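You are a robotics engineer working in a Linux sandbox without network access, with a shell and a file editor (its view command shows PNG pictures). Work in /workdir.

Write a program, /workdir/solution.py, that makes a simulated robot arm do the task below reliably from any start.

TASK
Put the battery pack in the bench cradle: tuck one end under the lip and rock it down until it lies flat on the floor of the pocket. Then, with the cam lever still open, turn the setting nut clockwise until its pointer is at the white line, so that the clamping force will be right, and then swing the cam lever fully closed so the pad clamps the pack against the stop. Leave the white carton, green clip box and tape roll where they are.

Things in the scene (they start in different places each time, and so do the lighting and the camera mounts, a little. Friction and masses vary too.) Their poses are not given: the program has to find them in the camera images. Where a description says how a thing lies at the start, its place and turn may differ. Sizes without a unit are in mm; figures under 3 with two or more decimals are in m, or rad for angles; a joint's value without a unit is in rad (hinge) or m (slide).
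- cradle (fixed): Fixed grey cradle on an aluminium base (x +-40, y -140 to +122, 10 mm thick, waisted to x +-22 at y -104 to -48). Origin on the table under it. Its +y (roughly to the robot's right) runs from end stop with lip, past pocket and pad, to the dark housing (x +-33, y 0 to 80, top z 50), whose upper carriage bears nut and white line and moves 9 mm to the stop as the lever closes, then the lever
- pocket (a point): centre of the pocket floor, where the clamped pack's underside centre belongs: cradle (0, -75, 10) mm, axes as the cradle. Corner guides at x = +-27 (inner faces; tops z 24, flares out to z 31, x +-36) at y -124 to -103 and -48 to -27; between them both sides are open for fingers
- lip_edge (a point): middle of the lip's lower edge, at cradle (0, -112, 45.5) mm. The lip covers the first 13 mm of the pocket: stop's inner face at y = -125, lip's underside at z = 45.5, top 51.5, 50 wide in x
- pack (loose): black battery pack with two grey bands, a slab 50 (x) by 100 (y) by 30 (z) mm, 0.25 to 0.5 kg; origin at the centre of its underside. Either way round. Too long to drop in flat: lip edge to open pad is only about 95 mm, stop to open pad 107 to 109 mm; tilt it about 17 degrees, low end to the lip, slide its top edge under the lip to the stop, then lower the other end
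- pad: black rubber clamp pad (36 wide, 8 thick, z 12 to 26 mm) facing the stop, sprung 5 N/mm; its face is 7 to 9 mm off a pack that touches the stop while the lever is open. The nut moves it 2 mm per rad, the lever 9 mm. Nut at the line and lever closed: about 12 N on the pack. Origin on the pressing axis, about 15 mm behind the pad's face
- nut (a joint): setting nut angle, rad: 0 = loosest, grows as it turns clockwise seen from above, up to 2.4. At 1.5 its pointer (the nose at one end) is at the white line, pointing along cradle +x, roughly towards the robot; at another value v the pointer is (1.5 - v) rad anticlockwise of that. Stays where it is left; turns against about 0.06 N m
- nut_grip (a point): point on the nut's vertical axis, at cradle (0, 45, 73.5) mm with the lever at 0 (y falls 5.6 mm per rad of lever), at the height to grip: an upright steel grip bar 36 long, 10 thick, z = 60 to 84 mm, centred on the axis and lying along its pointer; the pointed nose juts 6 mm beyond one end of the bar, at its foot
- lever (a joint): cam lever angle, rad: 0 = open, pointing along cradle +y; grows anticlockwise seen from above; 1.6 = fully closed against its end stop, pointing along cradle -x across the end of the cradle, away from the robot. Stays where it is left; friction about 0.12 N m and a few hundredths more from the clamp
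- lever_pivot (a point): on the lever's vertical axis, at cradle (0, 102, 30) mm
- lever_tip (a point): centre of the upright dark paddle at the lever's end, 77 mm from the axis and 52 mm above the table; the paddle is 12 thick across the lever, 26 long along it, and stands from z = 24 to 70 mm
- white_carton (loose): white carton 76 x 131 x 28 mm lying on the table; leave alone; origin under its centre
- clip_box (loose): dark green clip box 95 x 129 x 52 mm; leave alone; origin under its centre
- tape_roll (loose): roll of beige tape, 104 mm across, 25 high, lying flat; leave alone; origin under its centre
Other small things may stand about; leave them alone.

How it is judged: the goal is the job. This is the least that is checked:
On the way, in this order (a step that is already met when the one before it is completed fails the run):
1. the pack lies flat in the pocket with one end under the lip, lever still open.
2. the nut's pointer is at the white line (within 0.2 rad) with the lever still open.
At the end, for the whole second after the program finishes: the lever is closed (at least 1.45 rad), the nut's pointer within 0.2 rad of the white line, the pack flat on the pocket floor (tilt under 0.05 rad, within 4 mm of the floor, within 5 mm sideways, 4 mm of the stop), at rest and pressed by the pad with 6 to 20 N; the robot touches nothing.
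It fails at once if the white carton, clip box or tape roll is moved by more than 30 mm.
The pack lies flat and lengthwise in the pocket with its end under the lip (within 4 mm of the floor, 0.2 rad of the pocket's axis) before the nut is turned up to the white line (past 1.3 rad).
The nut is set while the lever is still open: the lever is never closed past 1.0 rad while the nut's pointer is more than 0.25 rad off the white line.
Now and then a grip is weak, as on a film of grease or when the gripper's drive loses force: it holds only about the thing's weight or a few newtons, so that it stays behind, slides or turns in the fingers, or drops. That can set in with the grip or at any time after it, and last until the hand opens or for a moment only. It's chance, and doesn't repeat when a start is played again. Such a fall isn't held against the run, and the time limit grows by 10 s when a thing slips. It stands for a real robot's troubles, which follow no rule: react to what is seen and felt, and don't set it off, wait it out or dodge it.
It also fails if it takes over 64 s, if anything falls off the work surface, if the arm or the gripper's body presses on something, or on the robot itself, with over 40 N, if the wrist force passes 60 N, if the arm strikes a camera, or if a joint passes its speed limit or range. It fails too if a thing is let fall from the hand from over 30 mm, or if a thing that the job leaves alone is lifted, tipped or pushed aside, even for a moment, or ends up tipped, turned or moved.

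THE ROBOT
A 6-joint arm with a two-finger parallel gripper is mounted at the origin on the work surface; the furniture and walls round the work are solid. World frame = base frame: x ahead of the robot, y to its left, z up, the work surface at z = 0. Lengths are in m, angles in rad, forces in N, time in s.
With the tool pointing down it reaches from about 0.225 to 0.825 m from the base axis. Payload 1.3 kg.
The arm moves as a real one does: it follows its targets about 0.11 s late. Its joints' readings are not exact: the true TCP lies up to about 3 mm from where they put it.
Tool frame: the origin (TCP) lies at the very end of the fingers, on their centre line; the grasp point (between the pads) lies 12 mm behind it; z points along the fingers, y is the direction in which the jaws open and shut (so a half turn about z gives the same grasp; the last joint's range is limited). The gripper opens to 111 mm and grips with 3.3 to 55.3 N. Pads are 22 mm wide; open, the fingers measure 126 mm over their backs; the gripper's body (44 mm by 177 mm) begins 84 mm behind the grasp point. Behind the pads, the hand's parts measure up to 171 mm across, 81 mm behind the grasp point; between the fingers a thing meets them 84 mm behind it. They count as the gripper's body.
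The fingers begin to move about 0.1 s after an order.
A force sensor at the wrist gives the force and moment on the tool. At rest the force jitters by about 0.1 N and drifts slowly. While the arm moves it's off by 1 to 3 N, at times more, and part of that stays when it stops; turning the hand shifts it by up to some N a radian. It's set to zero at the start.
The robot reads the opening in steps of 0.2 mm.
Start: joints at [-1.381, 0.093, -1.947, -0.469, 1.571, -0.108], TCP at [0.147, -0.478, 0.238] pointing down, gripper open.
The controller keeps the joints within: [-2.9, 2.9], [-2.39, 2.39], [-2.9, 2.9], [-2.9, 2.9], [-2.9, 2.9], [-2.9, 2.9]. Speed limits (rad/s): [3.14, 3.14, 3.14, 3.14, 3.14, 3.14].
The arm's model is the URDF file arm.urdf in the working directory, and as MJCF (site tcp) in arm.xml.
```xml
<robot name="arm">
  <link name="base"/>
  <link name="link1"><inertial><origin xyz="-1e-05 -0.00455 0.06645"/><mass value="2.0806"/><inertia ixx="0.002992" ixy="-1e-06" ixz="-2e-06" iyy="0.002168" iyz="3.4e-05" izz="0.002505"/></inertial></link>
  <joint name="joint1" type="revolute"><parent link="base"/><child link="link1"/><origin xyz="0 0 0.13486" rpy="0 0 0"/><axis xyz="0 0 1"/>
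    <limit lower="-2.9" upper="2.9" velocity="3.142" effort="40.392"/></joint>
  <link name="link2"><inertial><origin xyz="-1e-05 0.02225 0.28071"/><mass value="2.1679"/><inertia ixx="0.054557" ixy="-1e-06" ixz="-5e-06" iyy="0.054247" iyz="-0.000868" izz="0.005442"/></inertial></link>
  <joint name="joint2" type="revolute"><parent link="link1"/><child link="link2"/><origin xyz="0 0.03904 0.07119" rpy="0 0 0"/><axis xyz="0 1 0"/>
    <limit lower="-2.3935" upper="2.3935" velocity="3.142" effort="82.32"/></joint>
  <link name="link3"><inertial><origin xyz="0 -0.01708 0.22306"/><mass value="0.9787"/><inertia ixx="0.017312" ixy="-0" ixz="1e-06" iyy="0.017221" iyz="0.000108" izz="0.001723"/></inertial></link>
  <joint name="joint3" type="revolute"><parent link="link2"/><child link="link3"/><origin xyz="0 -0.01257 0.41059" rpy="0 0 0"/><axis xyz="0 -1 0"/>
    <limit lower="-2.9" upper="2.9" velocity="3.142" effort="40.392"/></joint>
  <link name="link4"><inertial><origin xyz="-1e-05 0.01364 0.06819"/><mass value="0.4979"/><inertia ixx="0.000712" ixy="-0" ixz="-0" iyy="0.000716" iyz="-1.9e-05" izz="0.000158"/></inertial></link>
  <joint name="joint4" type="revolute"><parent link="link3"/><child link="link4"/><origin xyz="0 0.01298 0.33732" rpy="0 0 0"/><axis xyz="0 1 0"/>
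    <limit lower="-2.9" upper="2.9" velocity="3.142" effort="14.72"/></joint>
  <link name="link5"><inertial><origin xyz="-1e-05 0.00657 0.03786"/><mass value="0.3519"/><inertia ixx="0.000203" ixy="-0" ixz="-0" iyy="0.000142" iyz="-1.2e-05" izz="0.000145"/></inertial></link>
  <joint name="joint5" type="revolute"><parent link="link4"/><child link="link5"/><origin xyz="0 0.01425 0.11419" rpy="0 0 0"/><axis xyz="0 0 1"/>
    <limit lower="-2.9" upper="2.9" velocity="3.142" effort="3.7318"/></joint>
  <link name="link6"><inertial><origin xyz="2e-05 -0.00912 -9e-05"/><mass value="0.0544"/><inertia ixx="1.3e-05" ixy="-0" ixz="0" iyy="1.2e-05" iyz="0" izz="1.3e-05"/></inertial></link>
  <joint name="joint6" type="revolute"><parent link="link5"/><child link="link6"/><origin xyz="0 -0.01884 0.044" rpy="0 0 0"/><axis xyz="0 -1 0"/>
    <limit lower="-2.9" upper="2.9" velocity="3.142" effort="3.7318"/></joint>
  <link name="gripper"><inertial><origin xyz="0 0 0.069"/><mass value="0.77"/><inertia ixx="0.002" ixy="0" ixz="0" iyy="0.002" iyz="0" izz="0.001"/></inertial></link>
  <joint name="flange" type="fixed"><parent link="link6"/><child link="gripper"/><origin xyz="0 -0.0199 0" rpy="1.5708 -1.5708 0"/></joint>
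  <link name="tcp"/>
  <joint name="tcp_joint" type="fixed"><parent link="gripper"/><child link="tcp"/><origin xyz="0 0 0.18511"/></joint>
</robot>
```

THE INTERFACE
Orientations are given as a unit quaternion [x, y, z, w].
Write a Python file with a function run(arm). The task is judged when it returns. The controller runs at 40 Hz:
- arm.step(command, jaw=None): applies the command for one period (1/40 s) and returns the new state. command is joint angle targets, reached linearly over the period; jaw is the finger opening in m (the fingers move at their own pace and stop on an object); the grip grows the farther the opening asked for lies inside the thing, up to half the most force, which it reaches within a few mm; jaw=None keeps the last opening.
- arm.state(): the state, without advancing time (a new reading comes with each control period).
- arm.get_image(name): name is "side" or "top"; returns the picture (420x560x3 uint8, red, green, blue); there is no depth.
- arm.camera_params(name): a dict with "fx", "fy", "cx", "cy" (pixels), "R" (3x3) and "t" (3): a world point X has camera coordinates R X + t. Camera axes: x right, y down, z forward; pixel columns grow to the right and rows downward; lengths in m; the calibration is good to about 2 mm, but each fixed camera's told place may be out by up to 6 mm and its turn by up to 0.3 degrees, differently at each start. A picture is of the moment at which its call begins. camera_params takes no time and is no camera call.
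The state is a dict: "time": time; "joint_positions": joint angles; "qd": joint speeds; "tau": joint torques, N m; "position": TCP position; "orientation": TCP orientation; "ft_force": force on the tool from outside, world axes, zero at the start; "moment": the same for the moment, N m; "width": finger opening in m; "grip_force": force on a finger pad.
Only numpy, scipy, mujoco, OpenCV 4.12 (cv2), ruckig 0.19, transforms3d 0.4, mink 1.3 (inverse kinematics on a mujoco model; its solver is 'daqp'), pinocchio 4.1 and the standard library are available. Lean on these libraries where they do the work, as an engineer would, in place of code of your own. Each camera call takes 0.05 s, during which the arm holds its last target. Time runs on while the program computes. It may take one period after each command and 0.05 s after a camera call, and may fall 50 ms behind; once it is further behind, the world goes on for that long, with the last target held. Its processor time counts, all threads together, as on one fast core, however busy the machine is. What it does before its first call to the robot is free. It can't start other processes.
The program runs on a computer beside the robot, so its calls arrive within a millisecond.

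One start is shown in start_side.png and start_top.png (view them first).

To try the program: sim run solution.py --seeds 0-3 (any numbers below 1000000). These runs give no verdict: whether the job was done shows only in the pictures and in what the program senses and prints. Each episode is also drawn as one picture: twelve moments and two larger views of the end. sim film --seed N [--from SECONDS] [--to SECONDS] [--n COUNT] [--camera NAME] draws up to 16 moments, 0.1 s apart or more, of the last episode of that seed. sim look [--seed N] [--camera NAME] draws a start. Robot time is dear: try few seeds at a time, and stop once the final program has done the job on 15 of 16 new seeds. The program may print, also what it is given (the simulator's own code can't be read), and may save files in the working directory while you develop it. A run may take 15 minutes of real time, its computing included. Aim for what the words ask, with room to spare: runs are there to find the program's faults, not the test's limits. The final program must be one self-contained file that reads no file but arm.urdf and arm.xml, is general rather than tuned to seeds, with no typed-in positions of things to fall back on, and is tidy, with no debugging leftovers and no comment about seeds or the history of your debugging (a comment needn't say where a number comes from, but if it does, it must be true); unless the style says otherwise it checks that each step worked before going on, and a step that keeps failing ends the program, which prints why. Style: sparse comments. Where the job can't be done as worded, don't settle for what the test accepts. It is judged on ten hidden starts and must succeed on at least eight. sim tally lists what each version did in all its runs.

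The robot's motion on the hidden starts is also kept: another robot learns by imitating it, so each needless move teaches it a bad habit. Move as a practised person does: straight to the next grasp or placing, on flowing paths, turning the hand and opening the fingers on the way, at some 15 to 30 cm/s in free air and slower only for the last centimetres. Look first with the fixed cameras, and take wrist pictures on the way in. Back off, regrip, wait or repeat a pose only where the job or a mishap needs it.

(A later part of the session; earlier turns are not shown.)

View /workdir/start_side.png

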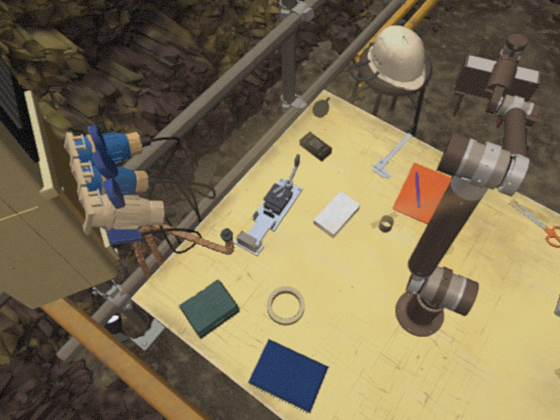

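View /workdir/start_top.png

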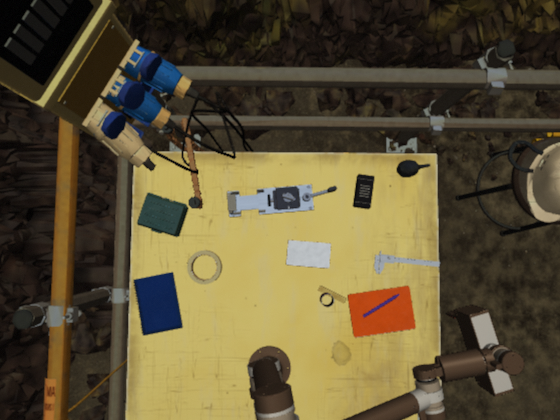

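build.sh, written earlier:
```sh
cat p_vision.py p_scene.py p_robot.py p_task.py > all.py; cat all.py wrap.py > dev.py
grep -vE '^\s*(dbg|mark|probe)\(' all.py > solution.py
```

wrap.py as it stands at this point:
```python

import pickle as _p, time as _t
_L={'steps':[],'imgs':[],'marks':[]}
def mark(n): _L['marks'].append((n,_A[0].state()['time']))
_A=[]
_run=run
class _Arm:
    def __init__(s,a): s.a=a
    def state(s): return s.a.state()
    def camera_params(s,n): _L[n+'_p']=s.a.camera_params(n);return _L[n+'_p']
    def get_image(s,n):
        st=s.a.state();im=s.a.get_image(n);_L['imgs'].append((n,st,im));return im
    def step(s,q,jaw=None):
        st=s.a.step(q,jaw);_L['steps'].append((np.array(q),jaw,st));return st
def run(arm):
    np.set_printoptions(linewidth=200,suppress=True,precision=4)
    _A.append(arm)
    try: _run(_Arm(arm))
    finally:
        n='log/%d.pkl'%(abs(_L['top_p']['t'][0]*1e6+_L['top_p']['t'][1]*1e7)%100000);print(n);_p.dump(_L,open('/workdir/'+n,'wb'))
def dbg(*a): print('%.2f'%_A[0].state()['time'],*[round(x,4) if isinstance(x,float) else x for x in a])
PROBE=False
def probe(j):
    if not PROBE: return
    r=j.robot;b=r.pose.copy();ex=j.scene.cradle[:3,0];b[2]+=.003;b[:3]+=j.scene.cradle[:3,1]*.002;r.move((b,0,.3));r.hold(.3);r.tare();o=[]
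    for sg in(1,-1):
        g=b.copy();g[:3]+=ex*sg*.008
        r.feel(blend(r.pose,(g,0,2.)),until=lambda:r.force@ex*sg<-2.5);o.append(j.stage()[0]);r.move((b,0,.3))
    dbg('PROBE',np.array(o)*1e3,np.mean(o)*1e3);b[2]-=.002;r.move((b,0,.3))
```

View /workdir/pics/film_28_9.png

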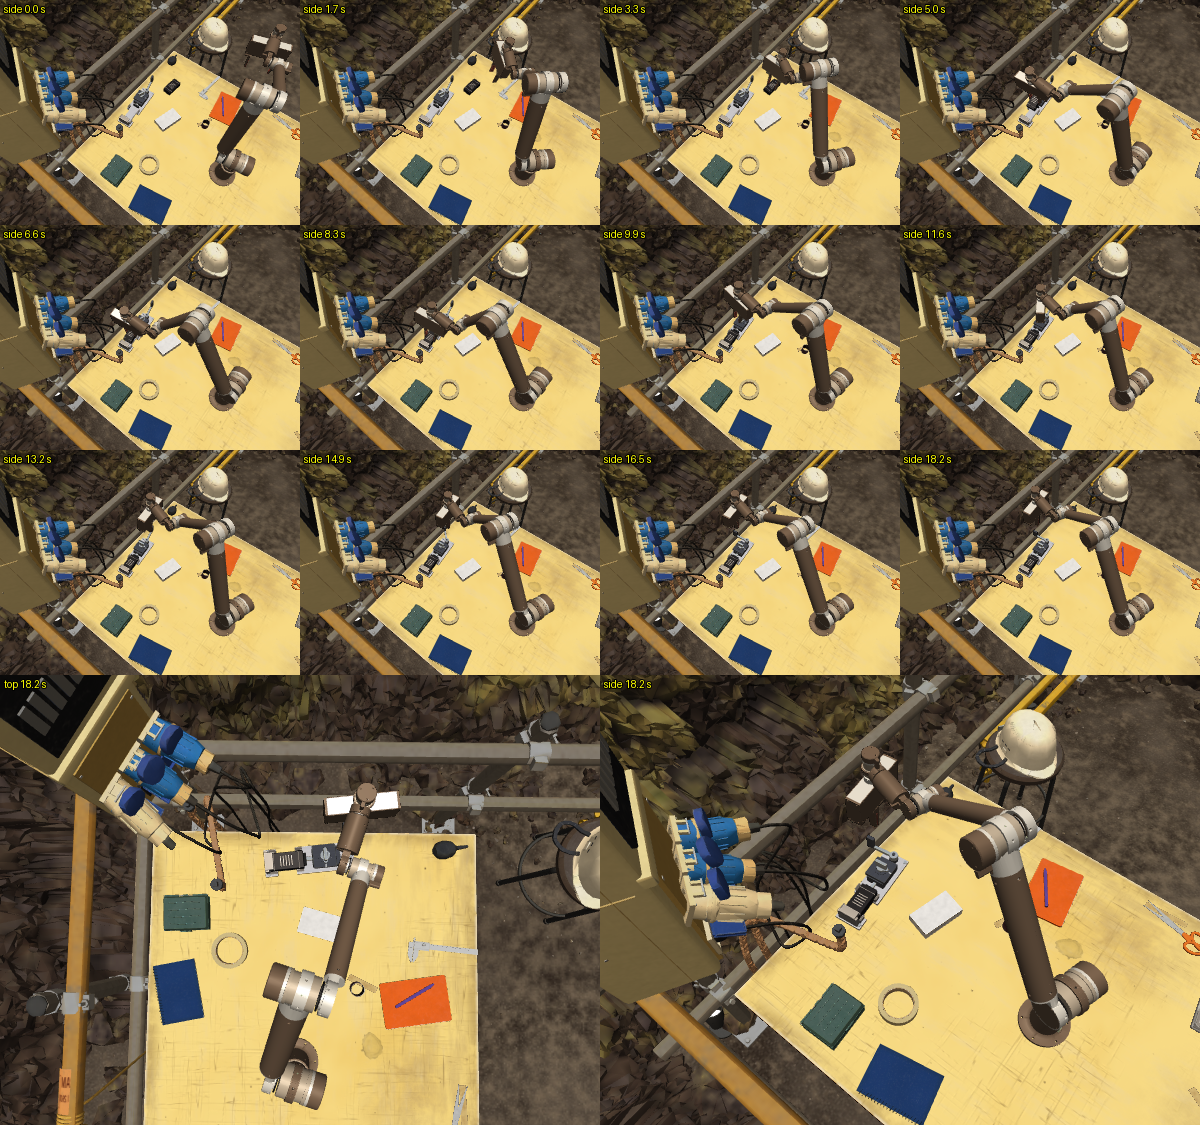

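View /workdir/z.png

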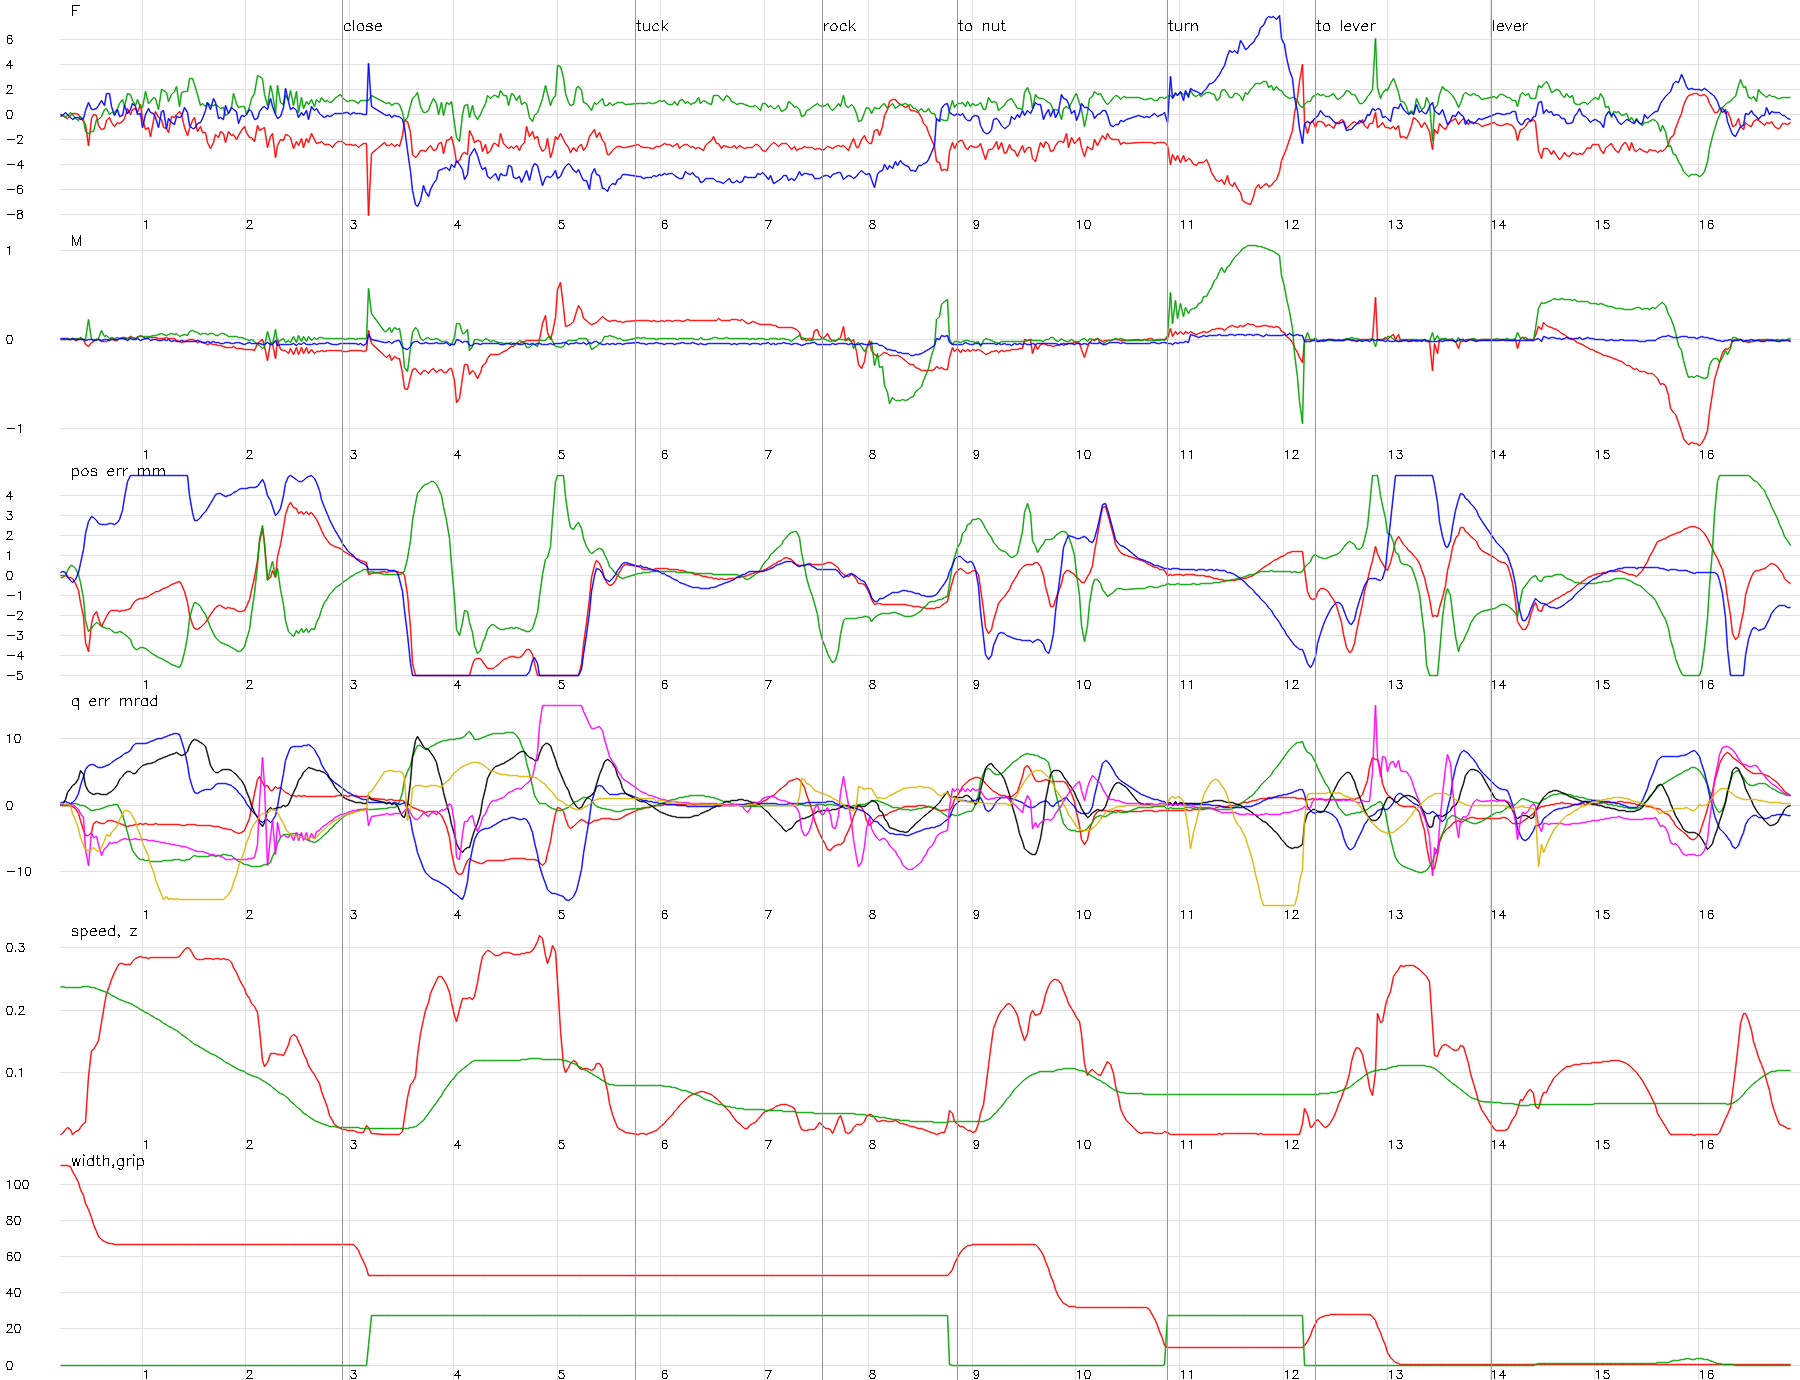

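```bash
cd /workdir; python - <<'E'
s=open('wrap.py').read()
s=s.replace("        st=s.a.step(q,jaw);","""        if FAULT:
            m,d,dur,j=FAULT;t=[x for n,x in _L['marks'] if n==m]
            if t and t[0]+d<=s.a.state()['time']<t[0]+d+dur and jaw<.045: jaw=j
        st=s.a.step(q,jaw);""")
open('wrap.py','w').write(s)
E
echo 'FAULT=None' >> wrap.py; sh build.sh
cat > fault.sh <<'E'
# name seed fault
(cat dev.py; echo "FAULT=$3") > f_$1.py; sim run f_$1.py --seeds $2 > f_$1.txt 2>&1; echo "== $1 $3"; cat f_$1.txt
E
sh fault.sh a 6 "('close',.45,.5,.056)"; sh fault.sh b 5 "('close',1.75,.2,.056)"; sh fault.sh c 7 "('tuck',0.5,.2,.056)"; sh fault.sh d 8 "('tuck',.9,3,.0497)"
```

```text
== a ('close',.45,.5,.056)
seed 6: ran (26.05 s, 0.17 s of it while the program computed)
  peaks (forces smoothed over 0.04 s; joint_speed as a share of its limit): {'wrist_N': 6.26, 'joint_speed': 0.53}
  printed:
    0.17 controls 0.0253 0.6
    3.10 grasp -0.0019 0.0118 -0.2107 27.6431
    the pack slipped out of the fingers
    5.03 fit_pack [-0.0005  0.0005 -0.0004  0.0255 -0.0062 -0.0419] 1.0 [50, 6]
    5.03 search 0.0383 [ 0.437  -0.27    0.0278  1.9069 -0.0474  1.5606]
    7.33 fit_pack [-0.     -0.0003 -0.0007 -0.0067  0.0097 -0.0014] 1.0 [67, 71]
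    7.33 search 0.5458 [ 0.4402 -0.278   0.0163  1.8954 -0.0039  0.011 ]
    7.33 found [ 0.094   0.2712  0.0006 -1.2036  0.0058  0.0095]
    11.07 grasp -0.0002 0.0112 -0.21 27.6383
    13.72 fit_pack [-0.0003 -0.0007  0.0011  0.0044] 1.0 [29, 13]
    15.53 tucked [-0.0002 -0.1254  0.0117  0.2469] [-0.054  -0.1611 -0.0834] [0. 0. 0.]
    16.73 flat [-0.0014 -0.1247  0.0105  0.0022] [-0.5418 -0.1898  3.0498] [0. 0. 0.]
    18.65 fit_pack [-0.001   0.0007 -0.0008 -0.001   0.0001] 1.0 [26, 34]
    20.00 turned [ 0.      0.0003  0.0002  0.0205 -0.0002  0.0005] 0.0099 [-1.0488  1.9143  2.3657] [-0.  0.  0.]
    21.93 nut 1.5
    23.70 lever True 0.0002 [-3.1135 -5.3774  0.2899]
    done: pack seated, nut at the line, lever closed
    log/63380.pkl
seed 6 drawn, picture: /workdir/pics/film_29_6.png
1 run
== b ('close',1.75,.2,.056)
seed 5: ran (25.49 s, 0.14 s of it while the program computed)
  peaks (forces smoothed over 0.04 s; joint_speed as a share of its limit): {'wrist_N': 10.59, 'joint_speed': 0.54}
  printed:
    0.18 controls 0.0512 0.55
    3.38 grasp 0.0002 0.0108 -0.2082 27.6481
    the pack slipped out of the fingers
    4.99 fit_pack [ 0.0006 -0.0005 -0.0016 -0.0129 -0.013   0.0182] 1.0 [64, 54]
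    4.99 search 0.4671 [ 0.5098 -0.2266  0.0192  0.009   0.0491 -0.0693]
    4.99 found [-0.0711  0.2658  0.0026  0.0828 -0.0361  0.0511]
    7.62 grasp 0.0001 0.0111 -0.2093 27.5588
    10.22 fit_pack [-0.      0.0001 -0.0009  0.0161] 1.0 [31, 4]
    11.64 tucked [-0.0034 -0.1088  0.0157  0.3223] [-2.0227 -7.3702 11.7376] [-0.0004 -0.0008  0.004 ]
    the pack jammed on the way in
    11.64 twist -0.0075
    13.47 fit_pack [-0.0002 -0.0013 -0.0041  0.0092] 1.0 [32, 15]
    the pack has shifted in the fingers
    15.27 tucked [-0.0001 -0.1259  0.0116  0.2486] [-0.4711 -0.6639 -0.1611] [0. 0. 0.]
    16.22 flat [-0.002  -0.1241  0.0131  0.0128] [-2.708  -1.2749  8.1355] [-0.0007 -0.0003  0.0017]
    18.12 fit_pack [-0.0013  0.0004 -0.0007 -0.004  -0.0107] 1.0 [29, 26]
    19.49 turned [-0.0005 -0.     -0.      0.0193  0.0003  0.002 ] 0.0099 [-2.1888  1.3602  2.5389] [-0.0009  0.0002  0.0009]
    21.42 nut 1.5
    23.14 lever True 0.0003 [-3.5618 -5.5251  0.0725]
    done: pack seated, nut at the line, lever closed
    log/28648.pkl
seed 5 drawn, picture: /workdir/pics/film_30_5.png
1 run
== c ('tuck',0.5,.2,.056)
seed 7: ran (35.9 s, 0.23 s of it while the program computed)
  peaks (forces smoothed over 0.04 s; joint_speed as a share of its limit): {'wrist_N': 29.98, 'joint_speed': 0.42}
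  printed:
    0.17 controls 0.0296 0.35
    3.24 grasp -0.0008 0.0115 -0.2107 27.6364
    5.72 fit_pack [-0.      0.0015 -0.0018  0.0212] 1.0 [29, 8]
    the pack slipped out of the fingers
    8.14 fit_pack [ 0.0006  0.0001  0.0005 -0.0111 -0.0007  0.0125] 0.7895 [21, 9]
    8.14 search 0.3365 [ 0.5816  0.0005  0.0302 -0.0874 -0.2229 -0.1968]
    11.27 fit_pack [ 0.0003  0.0003  0.0013  0.002  -0.0031  0.0079] 0.8987 [27, 44]
    11.27 search 0.8243 [ 0.5814  0.0025  0.0304 -0.0914 -0.2074 -0.2319]
    11.27 found [-0.0049 -0.0496  0.0174  0.0173  0.2105  0.2241]
    the fingers did not close on the pack
    17.39 fit_pack [ 0.0006  0.0001  0.0007 -0.0142 -0.0042  0.0313] 0.8222 [30, 7]
    17.39 search 0.1771 [ 0.5825  0.001   0.0283 -0.0875 -0.2049 -0.1366]
    20.60 fit_pack [ 0.0004  0.0003  0.0013  0.0055 -0.0007  0.0097] 0.9125 [29, 44]
    20.60 search 0.8284 [ 0.5819  0.0024  0.03   -0.0943 -0.1995 -0.2282]
    20.60 found [-0.0054 -0.0498  0.017   0.0179  0.2002  0.2184]
    the fingers did not close on the pack
    26.77 fit_pack [ 0.0009  0.      0.0005 -0.012   0.0037  0.0147] 0.9091 [34, 6]
    26.77 search 0.1463 [ 0.5828  0.0005  0.0294 -0.0991 -0.219  -0.1654]
    29.93 fit_pack [0.0005 0.0008 0.0015 0.0071 0.0012 0.0113] 0.9375 [32, 43]
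    29.93 search 0.8374 [ 0.5822  0.0021  0.0302 -0.0975 -0.2001 -0.228 ]
    29.93 found [-0.0057 -0.05    0.0174  0.0163  0.1989  0.2168]
    the fingers did not close on the pack
    stopped: the pack would not go into the pocket
    log/31498.pkl
seed 7 drawn, picture: /workdir/pics/film_31_7.png
1 run
== d ('tuck',.9,3,.0497)
seed 8: ran (17.75 s, 0.07 s of it while the program computed)
  peaks (forces smoothed over 0.04 s; joint_speed as a share of its limit): {'wrist_N': 10.24, 'joint_speed': 0.47}
  printed:
    0.17 controls 0.0247 0.8
    3.12 grasp -0.0004 0.0114 -0.2078 27.6491
    5.58 fit_pack [-0.0001 -0.0011  0.0003 -0.0117] 1.0 [28, 9]
    7.38 tucked [ 0.0007 -0.1241  0.0114  0.2447] [-0.1153 -0.1737 -0.2609] [0. 0. 0.]
    8.53 flat [ 0.0012 -0.1249  0.0096  0.0034] [-0.7589 -1.5234  2.5545] [0. 0. 0.]
    10.53 fit_pack [ 0.0009  0.0001 -0.0008 -0.0001  0.0007] 1.0 [22, 29]
    11.75 turned [-0.0004  0.0003  0.0002  0.0211 -0.0006 -0.0007] 0.0099 [-3.0963 -1.0494  5.6441] [-0.0017 -0.0001  0.0024]
    13.68 nut 1.5
    15.40 lever True 0.0003 [ 4.9134 -5.4538 -0.6131]
    done: pack seated, nut at the line, lever closed
    log/56445.pkl
seed 8 drawn, picture: /workdir/pics/film_32_8.png
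1 run
```

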